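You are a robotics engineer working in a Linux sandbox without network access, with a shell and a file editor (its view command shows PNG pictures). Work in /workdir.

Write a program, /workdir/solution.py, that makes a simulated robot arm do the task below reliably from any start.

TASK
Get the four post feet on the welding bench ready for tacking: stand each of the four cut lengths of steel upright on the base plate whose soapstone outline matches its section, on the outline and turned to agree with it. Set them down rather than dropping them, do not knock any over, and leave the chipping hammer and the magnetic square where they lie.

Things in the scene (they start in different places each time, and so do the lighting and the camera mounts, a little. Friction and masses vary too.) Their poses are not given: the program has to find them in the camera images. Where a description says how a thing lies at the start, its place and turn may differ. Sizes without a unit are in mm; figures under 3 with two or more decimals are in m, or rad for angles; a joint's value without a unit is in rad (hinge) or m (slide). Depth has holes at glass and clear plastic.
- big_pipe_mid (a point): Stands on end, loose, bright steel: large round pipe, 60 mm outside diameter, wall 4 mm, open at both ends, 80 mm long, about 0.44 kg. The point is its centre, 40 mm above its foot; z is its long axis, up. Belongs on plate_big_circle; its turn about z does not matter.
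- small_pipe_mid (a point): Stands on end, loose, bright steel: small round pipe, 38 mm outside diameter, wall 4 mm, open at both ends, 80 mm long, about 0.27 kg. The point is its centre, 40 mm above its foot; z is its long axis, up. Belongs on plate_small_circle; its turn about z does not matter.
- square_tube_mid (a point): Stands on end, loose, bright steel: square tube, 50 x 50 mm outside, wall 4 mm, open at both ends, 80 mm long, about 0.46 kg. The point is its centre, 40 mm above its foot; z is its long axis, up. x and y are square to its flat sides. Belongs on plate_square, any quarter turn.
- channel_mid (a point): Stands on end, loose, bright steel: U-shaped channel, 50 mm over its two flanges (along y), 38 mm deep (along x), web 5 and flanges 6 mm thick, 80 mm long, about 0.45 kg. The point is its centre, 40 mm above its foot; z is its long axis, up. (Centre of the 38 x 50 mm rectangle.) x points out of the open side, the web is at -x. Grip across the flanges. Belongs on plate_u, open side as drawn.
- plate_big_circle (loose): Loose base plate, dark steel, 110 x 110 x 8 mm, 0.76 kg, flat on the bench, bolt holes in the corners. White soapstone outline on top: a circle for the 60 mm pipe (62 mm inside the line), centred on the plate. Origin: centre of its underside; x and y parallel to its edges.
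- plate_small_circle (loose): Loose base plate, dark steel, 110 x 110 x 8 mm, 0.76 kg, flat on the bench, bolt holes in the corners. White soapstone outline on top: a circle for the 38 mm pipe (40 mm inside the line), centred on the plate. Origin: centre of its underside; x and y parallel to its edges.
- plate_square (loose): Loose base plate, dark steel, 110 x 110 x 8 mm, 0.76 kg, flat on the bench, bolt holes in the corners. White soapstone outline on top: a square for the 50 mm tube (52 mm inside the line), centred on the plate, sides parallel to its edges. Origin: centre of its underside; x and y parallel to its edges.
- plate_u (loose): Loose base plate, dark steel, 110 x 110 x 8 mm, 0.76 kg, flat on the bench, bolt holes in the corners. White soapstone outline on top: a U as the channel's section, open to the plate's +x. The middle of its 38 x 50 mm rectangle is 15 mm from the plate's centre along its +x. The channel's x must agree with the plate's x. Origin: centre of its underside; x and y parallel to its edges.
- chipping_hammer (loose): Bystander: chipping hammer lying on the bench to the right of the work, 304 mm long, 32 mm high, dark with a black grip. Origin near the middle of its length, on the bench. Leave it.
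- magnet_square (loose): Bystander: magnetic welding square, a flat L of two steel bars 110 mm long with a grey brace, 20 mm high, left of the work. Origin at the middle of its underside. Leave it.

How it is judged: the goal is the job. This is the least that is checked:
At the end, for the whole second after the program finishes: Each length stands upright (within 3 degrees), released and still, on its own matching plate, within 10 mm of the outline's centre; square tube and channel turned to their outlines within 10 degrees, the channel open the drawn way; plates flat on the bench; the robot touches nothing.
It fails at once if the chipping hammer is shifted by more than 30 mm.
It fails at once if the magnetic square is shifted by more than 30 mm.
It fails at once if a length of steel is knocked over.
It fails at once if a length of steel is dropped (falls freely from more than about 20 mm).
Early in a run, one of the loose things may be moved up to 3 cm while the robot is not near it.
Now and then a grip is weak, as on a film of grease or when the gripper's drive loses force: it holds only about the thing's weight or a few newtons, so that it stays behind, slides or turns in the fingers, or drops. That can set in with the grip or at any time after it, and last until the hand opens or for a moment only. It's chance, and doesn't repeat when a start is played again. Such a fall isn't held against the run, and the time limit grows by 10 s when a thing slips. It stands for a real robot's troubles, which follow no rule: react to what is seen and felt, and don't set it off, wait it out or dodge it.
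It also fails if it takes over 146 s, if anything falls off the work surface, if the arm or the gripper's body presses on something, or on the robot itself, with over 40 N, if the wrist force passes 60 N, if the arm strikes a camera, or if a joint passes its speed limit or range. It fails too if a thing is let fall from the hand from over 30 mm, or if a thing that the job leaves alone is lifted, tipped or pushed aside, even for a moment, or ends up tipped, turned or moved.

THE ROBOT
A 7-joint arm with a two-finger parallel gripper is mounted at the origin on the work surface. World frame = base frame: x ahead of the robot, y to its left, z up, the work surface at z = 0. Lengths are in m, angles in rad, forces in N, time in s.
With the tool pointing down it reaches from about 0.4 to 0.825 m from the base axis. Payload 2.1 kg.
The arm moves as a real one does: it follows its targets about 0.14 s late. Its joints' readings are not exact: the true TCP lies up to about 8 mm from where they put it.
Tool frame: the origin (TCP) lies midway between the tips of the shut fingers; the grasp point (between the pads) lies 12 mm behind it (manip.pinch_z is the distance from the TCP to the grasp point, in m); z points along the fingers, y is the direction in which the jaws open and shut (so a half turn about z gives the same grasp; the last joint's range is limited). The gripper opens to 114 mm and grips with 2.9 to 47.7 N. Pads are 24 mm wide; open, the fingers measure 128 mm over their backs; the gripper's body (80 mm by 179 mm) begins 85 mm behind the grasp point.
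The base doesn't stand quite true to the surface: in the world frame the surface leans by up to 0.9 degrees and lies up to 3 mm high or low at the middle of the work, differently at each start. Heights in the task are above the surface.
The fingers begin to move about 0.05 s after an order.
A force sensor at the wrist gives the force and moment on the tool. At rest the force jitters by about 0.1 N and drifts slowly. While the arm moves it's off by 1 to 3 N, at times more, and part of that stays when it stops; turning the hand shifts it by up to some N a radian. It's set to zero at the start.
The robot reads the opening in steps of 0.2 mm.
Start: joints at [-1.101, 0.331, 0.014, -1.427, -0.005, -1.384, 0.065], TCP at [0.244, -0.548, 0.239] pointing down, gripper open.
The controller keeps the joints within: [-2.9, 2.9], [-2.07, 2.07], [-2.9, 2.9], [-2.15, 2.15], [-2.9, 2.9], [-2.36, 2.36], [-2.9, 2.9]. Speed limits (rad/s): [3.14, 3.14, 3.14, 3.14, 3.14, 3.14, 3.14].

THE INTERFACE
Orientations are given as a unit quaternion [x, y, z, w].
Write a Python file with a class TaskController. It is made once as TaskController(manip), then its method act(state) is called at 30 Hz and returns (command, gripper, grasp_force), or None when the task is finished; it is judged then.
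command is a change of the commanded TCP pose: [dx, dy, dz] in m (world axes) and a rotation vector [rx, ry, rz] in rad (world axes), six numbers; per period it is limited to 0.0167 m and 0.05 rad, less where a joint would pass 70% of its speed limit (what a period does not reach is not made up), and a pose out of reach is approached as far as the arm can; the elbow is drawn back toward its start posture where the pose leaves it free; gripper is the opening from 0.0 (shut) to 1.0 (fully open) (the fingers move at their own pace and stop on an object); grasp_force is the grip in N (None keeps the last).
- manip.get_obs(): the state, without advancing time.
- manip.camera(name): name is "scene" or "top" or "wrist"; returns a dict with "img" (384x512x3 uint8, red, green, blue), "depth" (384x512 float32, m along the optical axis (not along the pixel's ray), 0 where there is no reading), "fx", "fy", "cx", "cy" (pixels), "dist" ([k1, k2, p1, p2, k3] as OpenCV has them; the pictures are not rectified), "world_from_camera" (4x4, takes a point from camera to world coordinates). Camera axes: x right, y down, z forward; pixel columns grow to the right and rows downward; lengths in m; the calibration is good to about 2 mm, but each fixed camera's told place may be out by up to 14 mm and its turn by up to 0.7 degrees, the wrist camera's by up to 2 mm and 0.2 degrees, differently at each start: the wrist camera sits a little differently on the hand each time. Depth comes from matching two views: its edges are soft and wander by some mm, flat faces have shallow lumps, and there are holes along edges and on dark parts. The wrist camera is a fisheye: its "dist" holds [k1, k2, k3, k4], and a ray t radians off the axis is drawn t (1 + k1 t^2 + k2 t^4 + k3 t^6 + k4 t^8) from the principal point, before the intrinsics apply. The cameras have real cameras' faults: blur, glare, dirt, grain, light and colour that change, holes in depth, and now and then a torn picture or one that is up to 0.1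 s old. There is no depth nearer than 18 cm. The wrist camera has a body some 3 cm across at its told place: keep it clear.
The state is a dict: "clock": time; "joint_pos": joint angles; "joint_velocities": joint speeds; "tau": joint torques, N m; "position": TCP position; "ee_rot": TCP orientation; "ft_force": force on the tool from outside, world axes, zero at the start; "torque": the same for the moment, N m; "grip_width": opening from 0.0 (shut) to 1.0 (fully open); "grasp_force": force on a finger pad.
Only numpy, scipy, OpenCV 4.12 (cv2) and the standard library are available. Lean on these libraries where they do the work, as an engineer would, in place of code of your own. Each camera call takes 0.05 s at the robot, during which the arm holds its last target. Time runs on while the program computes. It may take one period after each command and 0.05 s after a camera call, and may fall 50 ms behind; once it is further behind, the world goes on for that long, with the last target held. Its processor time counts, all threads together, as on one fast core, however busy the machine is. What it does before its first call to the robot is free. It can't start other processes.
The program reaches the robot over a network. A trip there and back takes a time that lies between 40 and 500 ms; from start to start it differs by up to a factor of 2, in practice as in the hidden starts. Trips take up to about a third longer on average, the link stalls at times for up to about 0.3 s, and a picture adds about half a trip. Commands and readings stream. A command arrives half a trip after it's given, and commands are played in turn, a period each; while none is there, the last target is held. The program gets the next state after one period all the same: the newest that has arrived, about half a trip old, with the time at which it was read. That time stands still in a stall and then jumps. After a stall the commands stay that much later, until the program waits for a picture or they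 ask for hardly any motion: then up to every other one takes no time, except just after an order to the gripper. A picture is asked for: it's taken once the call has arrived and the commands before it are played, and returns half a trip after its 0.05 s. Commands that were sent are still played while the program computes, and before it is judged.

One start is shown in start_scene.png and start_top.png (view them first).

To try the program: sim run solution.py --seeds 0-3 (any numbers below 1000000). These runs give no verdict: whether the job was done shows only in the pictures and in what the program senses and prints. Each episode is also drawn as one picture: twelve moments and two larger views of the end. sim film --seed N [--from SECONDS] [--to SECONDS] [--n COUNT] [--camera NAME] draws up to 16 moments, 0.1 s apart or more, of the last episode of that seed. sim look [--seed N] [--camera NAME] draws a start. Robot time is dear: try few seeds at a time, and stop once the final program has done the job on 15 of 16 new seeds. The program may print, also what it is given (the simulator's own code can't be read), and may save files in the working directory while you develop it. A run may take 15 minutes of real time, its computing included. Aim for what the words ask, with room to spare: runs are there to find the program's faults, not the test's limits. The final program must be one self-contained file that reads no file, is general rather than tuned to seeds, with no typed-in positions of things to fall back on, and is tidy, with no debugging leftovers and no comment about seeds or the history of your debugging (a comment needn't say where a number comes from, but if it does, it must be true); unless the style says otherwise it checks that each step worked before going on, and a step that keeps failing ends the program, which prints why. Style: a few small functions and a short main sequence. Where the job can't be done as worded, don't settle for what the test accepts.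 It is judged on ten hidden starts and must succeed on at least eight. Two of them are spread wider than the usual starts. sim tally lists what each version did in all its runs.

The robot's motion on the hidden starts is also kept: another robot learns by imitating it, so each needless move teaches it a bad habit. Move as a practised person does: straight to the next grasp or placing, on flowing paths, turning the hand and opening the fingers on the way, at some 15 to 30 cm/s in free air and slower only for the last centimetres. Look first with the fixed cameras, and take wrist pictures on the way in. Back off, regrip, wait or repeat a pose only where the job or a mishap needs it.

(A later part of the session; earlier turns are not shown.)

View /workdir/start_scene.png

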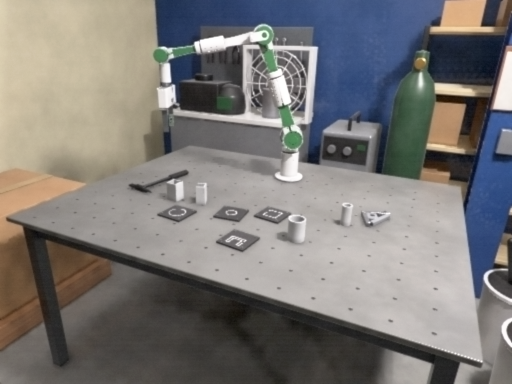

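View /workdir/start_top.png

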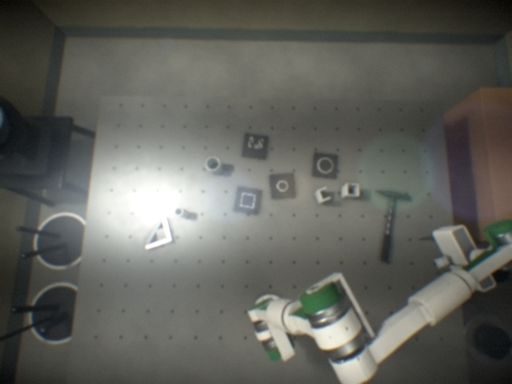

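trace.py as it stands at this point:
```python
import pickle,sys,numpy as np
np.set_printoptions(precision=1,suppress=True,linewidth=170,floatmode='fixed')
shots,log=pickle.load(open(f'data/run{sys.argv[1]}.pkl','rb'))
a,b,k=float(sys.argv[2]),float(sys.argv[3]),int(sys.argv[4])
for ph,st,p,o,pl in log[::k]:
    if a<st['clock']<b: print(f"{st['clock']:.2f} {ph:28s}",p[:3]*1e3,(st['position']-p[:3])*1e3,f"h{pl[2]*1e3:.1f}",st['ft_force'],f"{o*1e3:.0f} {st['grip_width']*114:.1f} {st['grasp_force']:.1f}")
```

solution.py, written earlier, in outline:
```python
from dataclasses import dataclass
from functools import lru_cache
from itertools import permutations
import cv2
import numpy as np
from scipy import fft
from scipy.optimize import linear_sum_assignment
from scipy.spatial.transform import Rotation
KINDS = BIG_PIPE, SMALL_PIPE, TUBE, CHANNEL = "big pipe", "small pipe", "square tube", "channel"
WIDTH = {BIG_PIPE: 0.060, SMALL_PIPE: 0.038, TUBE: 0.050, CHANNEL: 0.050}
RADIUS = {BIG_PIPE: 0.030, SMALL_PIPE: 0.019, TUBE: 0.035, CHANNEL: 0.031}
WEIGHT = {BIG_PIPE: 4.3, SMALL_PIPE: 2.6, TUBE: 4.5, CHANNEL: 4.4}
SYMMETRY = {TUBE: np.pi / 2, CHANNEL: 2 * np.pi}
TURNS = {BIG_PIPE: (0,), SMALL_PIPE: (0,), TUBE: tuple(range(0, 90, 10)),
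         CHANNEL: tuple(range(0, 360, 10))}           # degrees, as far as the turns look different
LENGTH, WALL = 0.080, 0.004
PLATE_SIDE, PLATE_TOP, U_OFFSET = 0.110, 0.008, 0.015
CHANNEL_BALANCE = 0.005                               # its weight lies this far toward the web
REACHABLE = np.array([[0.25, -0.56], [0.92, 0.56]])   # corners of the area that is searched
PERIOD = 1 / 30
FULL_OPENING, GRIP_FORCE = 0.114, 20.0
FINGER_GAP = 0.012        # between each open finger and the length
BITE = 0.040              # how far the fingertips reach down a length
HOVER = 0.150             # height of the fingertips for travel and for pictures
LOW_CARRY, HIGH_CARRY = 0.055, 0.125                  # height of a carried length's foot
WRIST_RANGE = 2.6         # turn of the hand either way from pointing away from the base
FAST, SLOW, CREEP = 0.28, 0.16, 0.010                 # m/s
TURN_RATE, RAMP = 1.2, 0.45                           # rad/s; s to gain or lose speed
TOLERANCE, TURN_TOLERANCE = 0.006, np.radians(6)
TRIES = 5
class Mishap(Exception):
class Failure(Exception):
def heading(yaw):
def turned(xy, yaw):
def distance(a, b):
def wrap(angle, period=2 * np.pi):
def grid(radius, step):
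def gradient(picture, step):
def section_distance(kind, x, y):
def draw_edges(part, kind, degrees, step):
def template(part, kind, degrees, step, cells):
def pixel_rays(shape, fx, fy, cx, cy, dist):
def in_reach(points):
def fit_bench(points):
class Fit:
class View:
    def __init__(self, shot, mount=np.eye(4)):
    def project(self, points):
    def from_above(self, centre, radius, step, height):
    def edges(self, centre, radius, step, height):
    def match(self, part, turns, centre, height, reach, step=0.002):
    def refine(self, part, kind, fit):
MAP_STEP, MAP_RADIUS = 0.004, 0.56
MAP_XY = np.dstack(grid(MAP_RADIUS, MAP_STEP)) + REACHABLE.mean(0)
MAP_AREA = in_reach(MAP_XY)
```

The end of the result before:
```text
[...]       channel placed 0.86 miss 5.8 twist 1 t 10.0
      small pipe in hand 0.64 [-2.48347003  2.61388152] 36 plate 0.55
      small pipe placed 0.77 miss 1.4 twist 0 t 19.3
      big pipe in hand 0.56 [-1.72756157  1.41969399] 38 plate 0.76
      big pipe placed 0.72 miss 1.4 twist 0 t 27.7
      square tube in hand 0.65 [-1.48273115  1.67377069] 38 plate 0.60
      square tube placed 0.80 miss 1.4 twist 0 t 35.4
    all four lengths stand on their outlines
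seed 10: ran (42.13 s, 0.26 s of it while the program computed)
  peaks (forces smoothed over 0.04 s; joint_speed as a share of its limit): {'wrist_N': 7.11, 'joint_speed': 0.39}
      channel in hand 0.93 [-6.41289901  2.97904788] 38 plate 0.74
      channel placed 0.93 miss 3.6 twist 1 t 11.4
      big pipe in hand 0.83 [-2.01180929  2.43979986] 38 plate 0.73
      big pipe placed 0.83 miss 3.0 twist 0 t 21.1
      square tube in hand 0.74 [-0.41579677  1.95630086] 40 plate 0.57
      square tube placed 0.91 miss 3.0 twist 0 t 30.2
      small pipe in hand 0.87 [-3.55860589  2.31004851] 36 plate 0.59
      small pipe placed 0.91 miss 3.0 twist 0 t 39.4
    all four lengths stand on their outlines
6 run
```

```bash
cd /workdir; cat > t4.py <<'E'
from solution import *
import pickle,sys
np.set_printoptions(precision=1,suppress=True,linewidth=190)
T=[]
for s in sys.argv[1:]:
    shots,log=pickle.load(open(f'data/run{s}.pkl','rb'))
    st=log[0][1]; hand=np.eye(4); hand[:3]=np.c_[Rotation.from_quat(st["ee_rot"]).as_matrix(), st["position"]]
    mount=np.linalg.inv(hand)@shots[0][2]['world_from_camera']
    row=[]
    for n,ph,c,st,i in shots:
        if 'carry' not in ph: continue
        v=View(c,mount); w=st['grip_width']*.114
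        F=v.match('rim',TURNS,v.hand[:2],v.hand[2]+.04,.012,.001); k=BIG_PIPE if w>.055 else SMALL_PIPE if w<.04 else TUBE if F[TUBE].score>.8*F[CHANNEL].score else CHANNEL
        f=v.refine('rim',k,F[k]); print(s,k,round(w*1e3,1),turned(f.xy-v.hand[:2],-v.hand_yaw)*1e3,f.score)
        g,_,_=v.from_above(f.xy,.04,.00035,f.height); g=cv2.normalize(g,None,0,255,cv2.NORM_MINMAX).astype('u1'); g=cv2.cvtColor(g,cv2.COLOR_GRAY2BGR)
        x,y=turned(grid(.04,.00035).T,-f.yaw).T; d=section_distance(k,x,y); g[(abs(d)<.00017)|((abs(d+.004)<.00017)&(k!=CHANNEL))]=(0,0,255); row.append(g)
    T+=row[:4]
cv2.imwrite('pics/a.png',np.vstack([np.hstack(T[i:i+8]) for i in range(0,len(T),8)]))
E
python3 t4.py 5 6 7 8 9 10
```

View /workdir/pics/a.png

```text
5 big pipe 60.7 [-0.5  1.3] 0.7352153062820435
5 channel 50.3 [4.9 1.2] 0.8247942924499512
5 small pipe 38.5 [-0.8  1.8] 0.7172951698303223
5 square tube 50.3 [-0.6  2.1] 0.6264154314994812
6 small pipe 37.1 [-0.5  1.3] 0.6479194164276123
6 big pipe 60.6 [-0.9  0.4] 0.6696737408638
6 channel 50.1 [4.8 1.5] 0.7149495482444763
6 square tube 50.1 [0.5 0.9] 0.7707050442695618
7 channel 50.1 [4.7 2.6] 0.8161892294883728
7 square tube 50.1 [0.4 2. ] 0.876578152179718
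7 big pipe 58.5 [0.4 2. ] 0.7884427905082703
7 small pipe 36.4 [0.6 2.9] 0.4986865818500519
8 square tube 50.1 [-0.6  1.9] 0.7009485960006714
8 big pipe 58.5 [0.4 2.2] 0.6519598960876465
8 channel 50.1 [4.7 1.7] 0.829302191734314
8 small pipe 38.1 [0.6 1.3] 0.7508544921875
9 channel 50.1 [2.4 1.5] 0.6073163747787476
9 small pipe 38.1 [-0.3  3.1] 0.6137499213218689
9 big pipe 60.7 [-0.5  2.2] 0.5417265295982361
9 channel 50.1 [-6.6  1.3] 0.7567407488822937
10 channel 50.1 [-0.1  3.2] 0.9192115068435669
10 big pipe 59.4 [-1.1  2.8] 0.7791752815246582
10 square tube 50.1 [-0.4  2. ] 0.7222524881362915
10 small pipe 38.5 [-0.6  2.9] 0.8364019989967346
```

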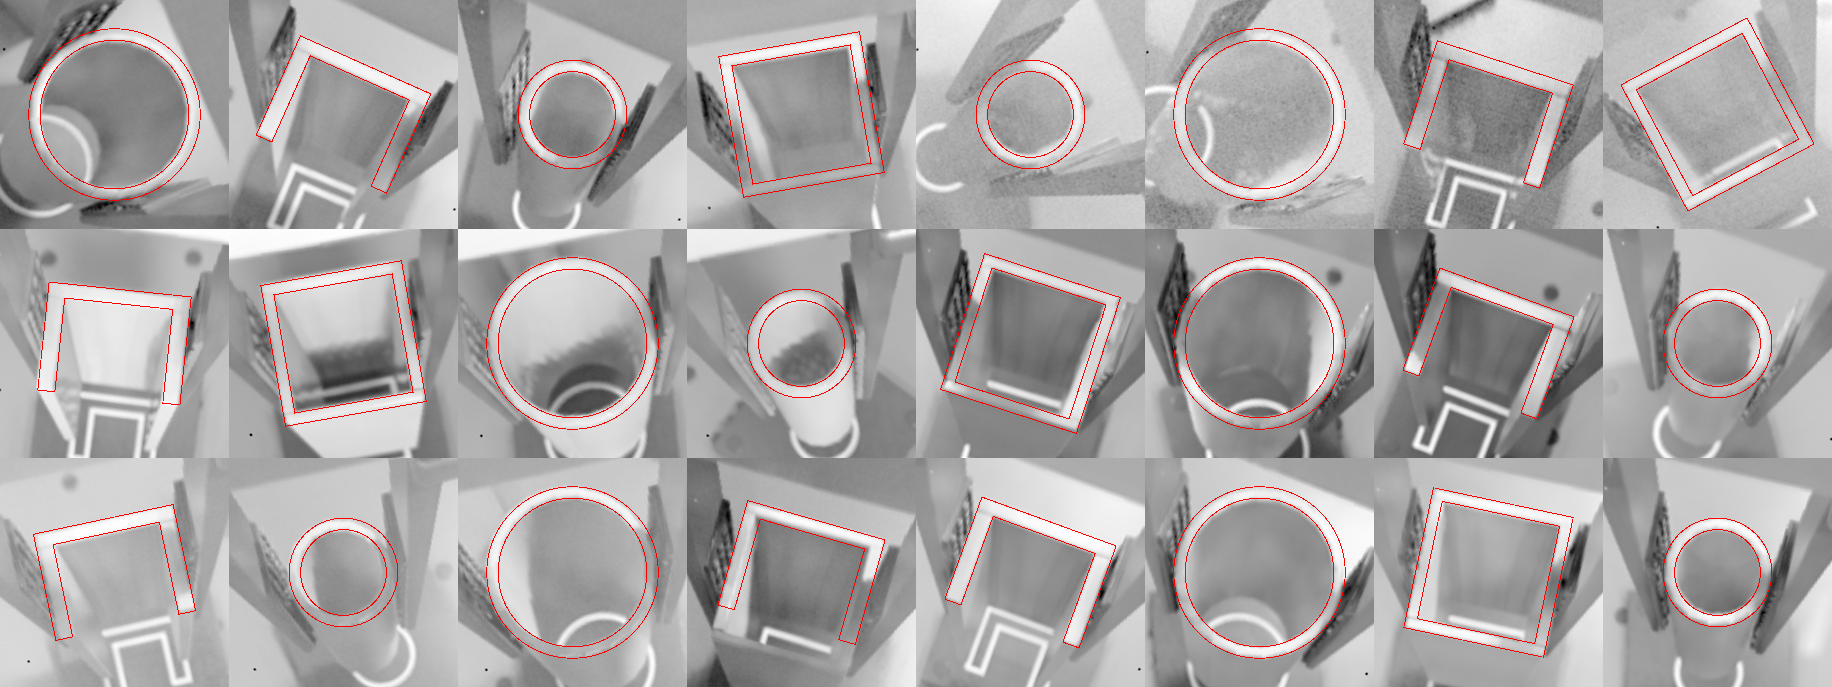

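```bash
cd /workdir; python3 trace.py 10 2.5 11.8 2; cat > t5.py <<'E'
import pickle,sys,numpy as np
np.set_printoptions(precision=1,suppress=True,linewidth=190)
for s in sys.argv[1:]:
    shots,log=pickle.load(open(f'data/run{s}.pkl','rb'))
    print(s,*[(log[j][1]['position']-log[j-1][2][:3])*1e3 for j in range(1,len(log)) if log[j][0].split('/')[1:2]!=log[j-1][0].split('/')[1:2] and ('carry' in log[j][0] or 'release' in log[j][0])])
E
python3 t5.py 5 6 7 8 9 10
```

```text
2.52 move_length/approach         [ 588.0 -206.9  165.1] [-89.0 -83.6  19.6] h165.1 [ 1.4 -1.0  0.5] 74 74.1 0.0
2.58 move_length/approach         [ 601.1 -193.9  162.3] [-91.2 -85.6  20.0] h162.3 [ 0.6 -2.4  1.0] 74 74.1 0.0
2.66 move_length/approach         [ 614.1 -180.9  159.5] [-90.1 -84.7  19.7] h159.5 [ 0.8 -0.7 -2.6] 74 74.1 0.0
2.72 move_length/approach         [ 627.0 -168.0  156.8] [-91.7 -86.5  20.0] h156.8 [ 0.5 -0.5 -0.6] 74 74.1 0.0
2.79 move_length/approach         [ 638.6 -156.5  154.3] [-88.7 -83.5  19.4] h154.3 [ 0.3  0.2 -1.2] 74 74.1 0.0
2.84 move_length/approach         [ 647.7 -147.4  152.3] [-88.1 -82.9  19.3] h152.3 [ 0.7 -0.1 -0.8] 74 74.1 0.0
2.92 move_length/approach         [ 654.0 -141.1  151.0] [-77.8 -72.9  17.1] h151.0 [ 0.4 -1.4 -0.8] 74 74.1 0.0
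2.99 move_length/approach         [ 657.4 -137.8  150.3] [-67.8 -63.2  15.1] h150.3 [ 1.9 -0.3  0.1] 74 74.1 0.0
3.05 move_length/approach         [ 658.6 -136.6  150.0] [-57.5 -53.0  13.0] h150.0 [ 1.5 -0.4 -2.4] 74 74.1 0.0
3.12 move_length/approach         [ 658.7 -136.5  150.0] [-43.0 -38.5   9.9] h150.0 [ 0.1 -2.7 -1.1] 74 74.1 0.0
3.18 move_length/approach/look/wait/step [ 658.7 -136.5  150.0] [-32.1 -27.1   7.6] h150.0 [-0.7 -2.5 -1.6] 74 74.1 0.0
3.26 move_length/approach/look/wait/step [ 658.7 -136.5  150.0] [-20.1 -13.6   5.1] h150.0 [ 0.8 -0.5  0.3] 74 74.1 0.0
3.32 move_length/approach/look/wait/step [ 658.7 -136.5  150.0] [-12.4  -5.0   3.6] h150.0 [ 1.2 -0.7 -0.7] 74 74.1 0.0
3.86 move_length/grip/glide/step  [ 654.8 -141.6  150.2] [0.7 2.5 0.2] h147.6 [ 1.1 -2.4  0.2] 74 74.1 0.0
3.92 move_length/grip/glide/step  [ 655.2 -141.6  148.6] [0.7 4.4 1.7] h146.0 [ 1.0 -1.7  0.3] 74 74.1 0.0
3.99 move_length/grip/glide/step  [ 656.4 -141.6  145.0] [0.2 5.2 5.3] h142.4 [ 1.3 -1.2 -0.0] 74 74.1 0.0
4.06 move_length/grip/glide/step  [ 658.2 -141.5  139.1] [-1.9  4.3 11.2] h136.5 [ 1.0 -1.8 -0.3] 74 74.1 0.0
4.12 move_length/grip/glide/step  [ 660.6 -141.5  131.6] [-4.3  3.5 18.6] h129.0 [ 1.2 -1.5 -0.3] 74 74.1 0.0
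4.19 move_length/grip/glide/step  [ 663.1 -141.4  123.6] [-6.5  2.9 25.9] h121.0 [ 1.2 -1.4  0.3] 74 74.1 0.0
4.25 move_length/grip/glide/step  [ 665.3 -141.4  115.8] [-8.1  2.7 31.9] h113.2 [ 0.9 -1.3  0.3] 74 74.1 0.0
4.31 move_length/grip/glide/step  [ 666.8 -141.4  108.2] [-8.9  2.9 36.4] h105.6 [ 0.3 -1.2  0.7] 74 74.1 0.0
4.39 move_length/grip/glide/step  [ 667.7 -141.3  100.6] [-8.0  3.5 37.3] h98.0 [ 0.8 -1.9  0.9] 74 74.1 0.0
4.46 move_length/grip/glide/step  [ 668.0 -141.3   92.4] [-5.2  4.3 38.9] h89.8 [ 0.8 -3.3  0.3] 74 74.1 0.0
4.52 move_length/grip/glide/step  [ 668.0 -141.3   83.2] [-1.9  4.8 42.2] h80.6 [-0.4 -2.3  1.3] 74 74.1 0.0
4.59 move_length/grip/glide/step  [ 668.0 -141.2   73.2] [ 2.0  5.1 43.7] h70.6 [ 2.8 -3.7 -0.2] 74 74.1 0.0
4.66 move_length/grip/glide/step  [ 668.0 -141.2   63.4] [ 2.2  4.7 45.5] h60.8 [ 0.7 -2.3  0.3] 74 74.1 0.0
4.72 move_length/grip/glide/step  [ 668.0 -141.1   55.0] [ 2.6  4.3 45.7] h52.4 [ 1.6 -2.2 -0.5] 74 74.1 0.0
4.78 move_length/grip/glide/step  [ 668.0 -141.1   48.7] [ 2.7  4.0 44.5] h46.2 [ 0.4 -1.3 -0.6] 74 74.1 0.0
4.85 move_length/grip/glide/step  [ 668.0 -141.1   44.9] [ 2.5  3.8 39.1] h42.3 [ 2.3 -1.4  1.2] 74 74.1 0.0
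4.92 move_length/grip/glide/step  [ 668.0 -141.1   43.3] [ 2.2  3.9 29.8] h40.7 [ 1.2 -0.7  0.5] 74 74.1 0.0
4.97 move_length/grip/glide/step  [ 668.0 -141.1   42.9] [ 2.0  3.9 23.0] h40.3 [ 1.2 -1.0 -0.3] 74 74.1 0.0
5.06 move_length/grip/wait/step   [ 668.0 -141.1   42.9] [ 1.6  4.0 12.8] h40.3 [ 1.7 -2.6 -0.4] 74 74.1 0.0
5.12 move_length/grip/wait/step   [ 668.0 -141.1   42.9] [1.4 4.1 6.8] h40.3 [ 0.5 -1.8 -1.2] 74 74.1 0.0
5.18 move_length/grip/wait/step   [ 668.0 -141.1   42.9] [1.4 4.1 3.4] h40.3 [ 0.6 -1.3 -0.5] 0 74.1 0.0
5.26 move_length/grip/wait/step   [ 668.0 -141.1   42.9] [1.5 4.0 1.2] h40.3 [ 1.1 -1.6 -0.3] 0 74.1 0.0
5.33 move_length/grip/wait/step   [ 668.0 -141.1   42.9] [1.5 4.1 0.4] h40.3 [ 1.7 -1.8 -0.3] 0 74.1 0.0
5.38 move_length/grip/wait/step   [ 668.0 -141.1   42.9] [1.4 4.4 0.0] h40.3 [ 1.4 -1.9 -0.2] 0 73.9 0.0
5.45 move_length/grip/wait/step   [ 668.0 -141.1   42.9] [ 1.1  5.0 -0.4] h40.3 [ 1.5 -1.9 -0.5] 0 68.5 0.0
5.52 move_length/grip/wait/step   [ 668.0 -141.1   42.9] [ 1.8  5.3 -0.6] h40.3 [ 3.4 -2.1 -0.1] 0 60.4 0.4
5.59 move_length/grip/wait/step   [ 668.0 -141.1   42.9] [ 1.0  4.9 -0.8] h40.3 [ 1.9 -2.3  0.3] 0 50.4 0.1
5.66 move_length/carry/glide/step [ 668.0 -141.1   43.1] [ 0.8  5.0 -1.0] h40.5 [ 0.7 -1.8  0.9] 0 50.1 20.0
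5.72 move_length/carry/glide/step [ 668.0 -141.1   44.6] [ 0.8  5.0 -2.4] h42.0 [ 0.8 -1.6  0.7] 0 50.1 20.0
5.79 move_length/carry/glide/step [ 668.0 -141.1   48.2] [ 0.8  5.0 -6.0] h45.6 [ 0.7 -2.0  0.4] 0 50.1 20.0
5.86 move_length/carry/glide/step [ 668.0 -141.1   54.2] [  0.8   5.0 -12.0] h51.6 [ 1.0 -1.8  0.3] 0 50.1 20.0
5.92 move_length/carry/glide/step [ 668.0 -141.2   62.2] [  0.8   5.1 -20.0] h59.6 [ 1.0 -1.7 -0.4] 0 50.1 20.0
5.99 move_length/carry/glide/step [ 668.0 -141.2   71.4] [  0.8   5.1 -29.1] h68.8 [ 1.3 -1.8 -3.7] 0 50.1 20.0
6.06 move_length/carry/glide/step [ 668.0 -141.2   80.3] [ -0.3   5.6 -37.6] h77.8 [ 0.6 -1.4 -4.2] 0 50.1 20.0
6.12 move_length/carry/glide/step [ 668.0 -141.3   88.0] [ -1.2   6.1 -43.5] h85.4 [ 0.5 -2.0 -5.9] 0 50.1 20.0
6.18 move_length/carry/glide/step [ 668.0 -141.0   93.4] [ -1.2   6.1 -44.6] h90.8 [ 0.1 -2.7 -6.0] 0 50.1 20.0
6.26 move_length/carry/glide/step [ 668.0 -138.8   96.4] [  0.0   3.7 -38.0] h93.8 [ 1.6 -2.8 -5.3] 0 50.1 20.0
6.32 move_length/carry/glide/step [ 667.9 -133.2   97.5] [  1.5  -2.7 -30.3] h94.9 [ 2.9 -2.3 -6.4] 0 50.1 20.0
6.39 move_length/carry/glide/step [ 667.7 -123.4   97.7] [  2.1 -13.2 -19.4] h95.0 [ 1.2 -2.3 -4.1] 0 50.1 20.0
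6.46 move_length/carry/glide/step [ 667.5 -109.5   97.7] [  2.5 -27.4 -11.5] h95.0 [ 0.8 -2.2 -2.6] 0 50.1 20.0
6.53 move_length/carry/glide/step [667.3 -92.4  97.8] [  2.7 -44.3  -5.9] h95.0 [ 1.2 -1.4 -3.9] 0 50.1 20.0
6.59 move_length/carry/glide/step [667.0 -73.9  97.9] [  2.4 -62.2  -2.7] h95.0 [ 1.3 -1.3 -4.2] 0 50.1 20.0
6.65 move_length/carry/glide/step [666.7 -55.2  97.9] [  1.3 -79.5  -1.0] h95.0 [ 1.0 -2.8 -6.0] 0 50.1 20.0
6.72 move_length/carry/glide/step [666.4 -36.6  98.0] [  0.7 -89.9   1.3] h95.0 [ 1.4 -3.9 -3.4] 0 50.1 20.0
6.79 move_length/carry/glide/step [666.2 -17.9  98.1] [  1.5 -93.7   1.8] h95.0 [ 1.0 -3.3 -4.0] 0 50.1 20.0
6.85 move_length/carry/glide/step [665.9   0.7  98.2] [  2.8 -97.1   1.9] h95.0 [ 0.4 -1.9 -2.8] 0 50.1 20.0
6.92 move_length/carry/glide/step [665.6  19.4  98.2] [  4.7 -93.1   1.8] h95.0 [ 1.2 -2.7 -3.3] 0 50.1 20.0
6.99 move_length/carry/glide/step [665.3  38.1  98.3] [  6.1 -90.1   1.8] h95.0 [ 1.3 -0.8 -4.9] 0 50.1 20.0
7.05 move_length/carry/glide/step [665.0  56.7  98.4] [  5.9 -89.9   1.8] h95.0 [ 2.6  0.6 -4.0] 0 50.1 20.0
7.12 move_length/carry/glide/step [664.8  75.4  98.4] [  6.0 -90.0   1.7] h95.0 [ 1.1 -1.3 -5.3] 0 50.1 20.0
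7.19 move_length/carry/glide/step [664.5  94.1  98.5] [  5.7 -88.4   1.8] h95.0 [ 0.7 -3.2 -5.6] 0 50.1 20.0
7.25 move_length/carry/glide/step [664.2 112.7  98.6] [  5.2 -90.7   1.9] h95.0 [ 1.6 -4.0 -5.6] 0 50.1 20.0
7.33 move_length/carry/glide/step [663.9 131.4  98.7] [  3.8 -88.3   2.1] h95.0 [ 0.9 -1.4 -3.4] 0 50.1 20.0
7.39 move_length/carry/glide/step [663.6 150.1  98.7] [  2.7 -88.4   2.9] h95.0 [-0.0 -0.7 -4.1] 0 50.1 20.0
7.46 move_length/carry/glide/step [663.4 168.7  98.8] [  2.3 -88.6   3.3] h95.0 [ 0.5 -0.5 -5.2] 0 50.1 20.0
7.52 move_length/carry/glide/step [663.1 187.0  98.9] [  2.5 -90.5   3.4] h95.0 [ 0.4 -1.6 -2.6] 0 50.1 20.0
7.59 move_length/carry/glide/step [662.8 203.2  98.9] [  3.0 -85.5   3.4] h95.0 [ 0.5 -0.4 -3.2] 0 50.1 20.0
7.66 move_length/carry/glide/step [662.7 215.8  99.0] [  3.6 -79.3   3.5] h95.0 [ 1.8 -2.8 -4.6] 0 50.1 20.0
7.72 move_length/carry/glide/step [662.5 224.3  99.0] [  3.2 -69.1   3.6] h95.0 [-0.4 -2.8 -3.3] 0 50.1 20.0
7.79 move_length/carry/glide/step [662.5 228.7  99.0] [  2.9 -54.9   3.6] h95.0 [-0.1 -1.4 -3.6] 0 50.1 20.0
7.86 move_length/carry/glide/step [662.4 230.1  99.0] [  2.5 -38.2   3.7] h95.0 [ 0.3 -1.3 -3.0] 0 50.1 20.0
7.92 move_length/carry/glide/step [662.4 230.2  99.0] [  2.0 -22.0   3.7] h95.0 [ 0.7 -3.1 -4.1] 0 50.1 20.0
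7.98 move_length/carry/look/wait/step [662.4 230.2  99.0] [  1.4 -10.4   3.6] h95.0 [ 0.1 -2.1 -4.0] 0 50.1 20.0
8.05 move_length/carry/look/wait/step [662.4 230.2  99.0] [ 1.0 -1.0  3.6] h95.0 [ 0.0 -0.7 -4.8] 0 50.1 20.0
8.12 move_length/carry/look/wait/step [662.4 230.2  99.0] [0.7 4.6 3.6] h95.0 [-0.1  0.9 -3.7] 0 50.1 20.0
8.48 move_length/set_down         [663.7 234.6  99.6] [ 0.1 -0.3  0.1] h95.0 [ 0.3 -1.2 -4.0] 0 50.1 20.0
8.55 move_length/set_down         [663.4 234.9  98.0] [ 0.6 -1.0  1.5] h93.4 [ 0.2 -1.1 -4.4] 0 50.1 20.0
8.62 move_length/set_down         [662.6 235.5  94.1] [ 1.4 -1.8  5.2] h89.5 [ 0.1 -1.0 -3.9] 0 50.1 20.0
8.68 move_length/set_down         [661.5 236.5  88.1] [ 2.7 -3.0 11.1] h83.5 [-0.1 -1.2 -4.4] 0 50.1 20.0
8.75 move_length/set_down         [660.0 237.7  80.7] [ 4.2 -4.2 18.4] h76.1 [ 0.0 -1.2 -4.3] 0 50.1 20.0
8.82 move_length/set_down         [658.6 238.8  73.3] [ 5.7 -5.0 25.6] h68.7 [-0.1 -1.2 -4.5] 0 50.1 20.0
8.88 move_length/set_down         [657.4 239.8  67.2] [ 7.6 -5.2 30.8] h62.6 [-0.7 -0.9 -3.6] 0 50.1 20.0
8.95 move_length/set_down         [656.6 240.4  63.2] [ 9.4 -4.9 31.3] h58.6 [ 0.3 -0.7 -4.4] 0 50.1 20.0
9.02 move_length/set_down         [656.3 240.7  61.0] [ 7.9 -5.5 27.2] h56.4 [-0.2 -0.6 -3.5] 0 50.1 20.0
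9.08 move_length/set_down         [656.3 240.7  59.7] [ 5.7 -5.0 20.7] h55.1 [ 0.1 -1.5 -4.0] 0 50.1 20.0
9.14 move_length/set_down         [656.3 240.7  58.3] [ 4.0 -4.0 15.7] h53.7 [ 0.7 -0.0 -3.8] 0 50.1 20.0
9.22 move_length/set_down         [656.3 240.7  56.8] [ 2.2 -2.2 10.5] h52.1 [ 0.1 -0.8 -5.1] 0 50.1 20.0
9.28 move_length/set_down         [656.3 240.8  55.4] [ 1.1 -1.3  7.8] h50.8 [-0.1 -0.8 -5.2] 0 50.1 20.0
9.35 move_length/set_down         [656.3 240.8  54.4] [ 0.8 -0.9  6.4] h49.7 [ 0.1 -1.4 -5.0] 0 50.1 20.0
9.42 move_length/set_down         [656.3 240.8  53.8] [ 0.7 -0.7  5.3] h49.2 [-0.0 -1.4 -4.1] 0 50.1 20.0
9.48 move_length/set_down         [656.3 240.8  53.7] [ 0.6 -0.5  4.1] h49.0 [-0.0 -1.9 -4.8] 0 50.1 20.0
9.54 move_length/set_down         [656.3 240.8  53.6] [ 0.5 -0.2  2.8] h49.0 [-0.1 -0.7 -4.2] 0 50.1 20.0
9.60 move_length/set_down/wait/step [656.3 240.8  53.6] [0.3 0.1 1.6] h49.0 [ 0.0 -1.0 -4.3] 0 50.1 20.0
9.68 move_length/set_down/wait/step [656.3 240.8  53.6] [0.1 0.2 0.2] h49.0 [ 0.3 -0.6 -4.4] 0 50.1 20.0
9.74 move_length/set_down/wait/step [656.3 240.8  53.6] [ 0.0  0.4 -0.3] h49.0 [ 0.1 -1.3 -4.2] 0 50.1 20.0
9.81 move_length/set_down/wait/step [656.3 240.8  53.6] [-0.0  0.6 -0.6] h49.0 [-0.1 -1.0 -4.2] 0 50.1 20.0
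9.88 move_length/set_down/wait/step [656.3 240.8  53.6] [-0.1  0.8 -0.7] h49.0 [ 0.0 -0.9 -4.0] 0 50.1 20.0
9.94 move_length/set_down/wait/step [656.3 240.8  53.6] [-0.2  1.0 -0.8] h49.0 [-0.1 -1.0 -4.1] 0 50.1 20.0
10.02 move_length/set_down/wait/step [656.3 240.8  53.6] [-0.2  0.9 -0.9] h49.0 [-0.3 -1.0 -4.4] 0 50.1 20.0
10.08 move_length/set_down/wait/step [656.3 240.8  53.6] [-0.1  0.6 -0.9] h49.0 [-0.2 -1.3 -4.2] 0 50.1 20.0
10.13 move_length/set_down/wait/step [656.3 240.8  53.6] [-0.0  0.4 -1.0] h49.0 [-0.0 -1.0 -4.2] 0 50.1 20.0
10.21 move_length/set_down         [656.3 240.8  53.6] [ 0.1  0.1 -1.0] h49.0 [-0.0 -1.0 -4.3] 0 50.1 20.0
10.28 move_length/set_down         [656.3 240.8  53.6] [ 0.1 -0.1 -0.9] h48.9 [ 0.1 -1.0 -3.9] 0 50.1 20.0
10.34 move_length/set_down         [656.3 240.8  53.4] [ 0.2 -0.1 -0.8] h48.7 [-0.1 -0.7 -3.8] 0 50.1 20.0
10.42 move_length/set_down         [656.3 240.8  53.0] [ 0.3 -0.2 -0.4] h48.4 [ 0.1 -0.9 -3.8] 0 50.1 20.0
10.48 move_length/set_down         [656.3 240.8  52.5] [ 0.3 -0.2  0.1] h47.9 [ 0.2 -1.2 -3.7] 0 50.1 20.0
10.55 move_length/set_down         [656.3 240.8  51.9] [ 0.4 -0.2  0.7] h47.2 [-0.1 -1.0 -3.0] 0 50.1 20.0
10.62 move_length/set_down         [656.3 240.8  51.2] [ 0.4 -0.2  1.4] h46.6 [-0.2 -0.9 -2.6] 0 50.1 20.0
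10.68 move_length/set_down         [656.3 240.8  50.6] [ 0.4 -0.2  2.0] h45.9 [-0.3 -0.9 -1.7] 0 50.1 20.0
10.75 move_length/release/look/wait/step [656.3 240.8  50.2] [ 0.4 -0.3  2.3] h45.6 [-0.3 -1.1 -0.4] 74 50.1 20.0
10.82 move_length/release/look/wait/step [656.3 240.8  50.2] [ 0.4 -0.3  2.3] h45.6 [-0.2 -1.0  0.6] 74 50.1 20.0
10.88 move_length/release/look/wait/step [656.3 240.8  50.2] [ 0.4 -0.3  2.3] h45.6 [-0.4 -0.9  1.8] 74 50.1 20.0
10.94 move_length/release/look/wait/step [656.3 240.8  50.2] [ 0.4 -0.3  2.2] h45.6 [-0.5 -0.7  3.3] 74 50.1 20.0
11.02 move_length/release/look/wait/step [656.3 240.8  50.2] [ 0.6 -0.5  1.4] h45.6 [ 0.2 -0.6 -0.9] 74 53.1 0.0
11.08 move_length/approach         [656.3 240.8  50.3] [ 0.8 -0.7  0.4] h45.8 [ 0.0 -1.3  0.0] 74 60.6 0.0
11.46 move_length/approach         [656.3 240.8  51.4] [ 0.8 -0.2 -2.0] h47.0 [ 0.0 -0.8 -0.2] 74 74.1 0.0
11.53 move_length/approach         [656.3 240.8  55.6] [ 0.7 -0.1 -6.1] h51.1 [ 0.1 -1.2  0.1] 74 74.1 0.0
11.58 move_length/approach         [656.3 240.7  63.7] [  0.6  -0.1 -14.3] h59.3 [ 0.3 -1.2  0.1] 74 74.1 0.0
11.66 move_length/approach         [656.3 240.5  76.1] [  0.4   0.0 -26.7] h71.6 [ 0.3 -1.1 -0.1] 74 74.1 0.0
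11.71 move_length/approach         [656.3 240.3  91.6] [  0.2   0.2 -42.2] h87.1 [ 0.0 -1.1  0.0] 74 74.1 0.0
11.79 move_length/approach         [656.3 240.2 108.4] [ -1.4  -0.3 -59.0] h104.0 [ 0.5 -0.4 -0.2] 74 74.1 0.0
5 [-0.5  0.1  0. ] [ 0.2 -0.1  1.6] [-0.4 -0.4 -0.8] [-0.  -2.9  0.9] [-0.1 -2.1 -0. ] [-0.2 -1.2  2.8] [-0.7 -0.8 -0.1] [-0.1 -0.   1. ]
6 [-0.3 -0.8  0.8] [ 0.7 -1.1  5.9] [ 0.1 -0.4  0.4] [ 0.1 -0.   1.8] [-0.1 -0.4 -0.8] [-0.4 -0.2  1.1] [-0.9 -0.8 -0.7] [ 0.1 -0.7  0.9]
7 [-1.3 -1.  -1.1] [0.2 1.  0.9] [-0.4 -1.4 -0.1] [-0.4 -0.5  1.2] [-0.  -0.8 -0.1] [-0.4 -1.5  1.2] [-0.5 -1.4  0.1] [-0.8 -1.8  5.2]
8 [ 0.6 -0.   0.8] [-0.8  0.1  2.5] [-1.6 -0.9 -0.2] [0.3 0.6 1. ] [-1.  -1.  -0.1] [ 1.3 -0.4  2. ] [-0.9 -0.9  0.1] [-0.8 -0.4  2.9]
9 [ 1.8  2.8 -0.7] [1.9 3.7 3.5] [ 0.5 -0.   0.2] [-0.1  0.1  1.8] [-0.2 -0.5 -0.7] [-0.6 -0.3  0.7] [-0.2 -0.3 -0.3] [-0.3 -0.2  1.2]
10 [ 0.8  5.  -0.8] [ 0.4 -0.3  2.3] [-0.5 -1.5 -0.5] [-0.1 -0.2  0.7] [-1.9 -2.3 -0.6] [-0.2 -0.5  1.1] [-0.4 -0.9 -0.7] [0.1 0.1 0.6]
```

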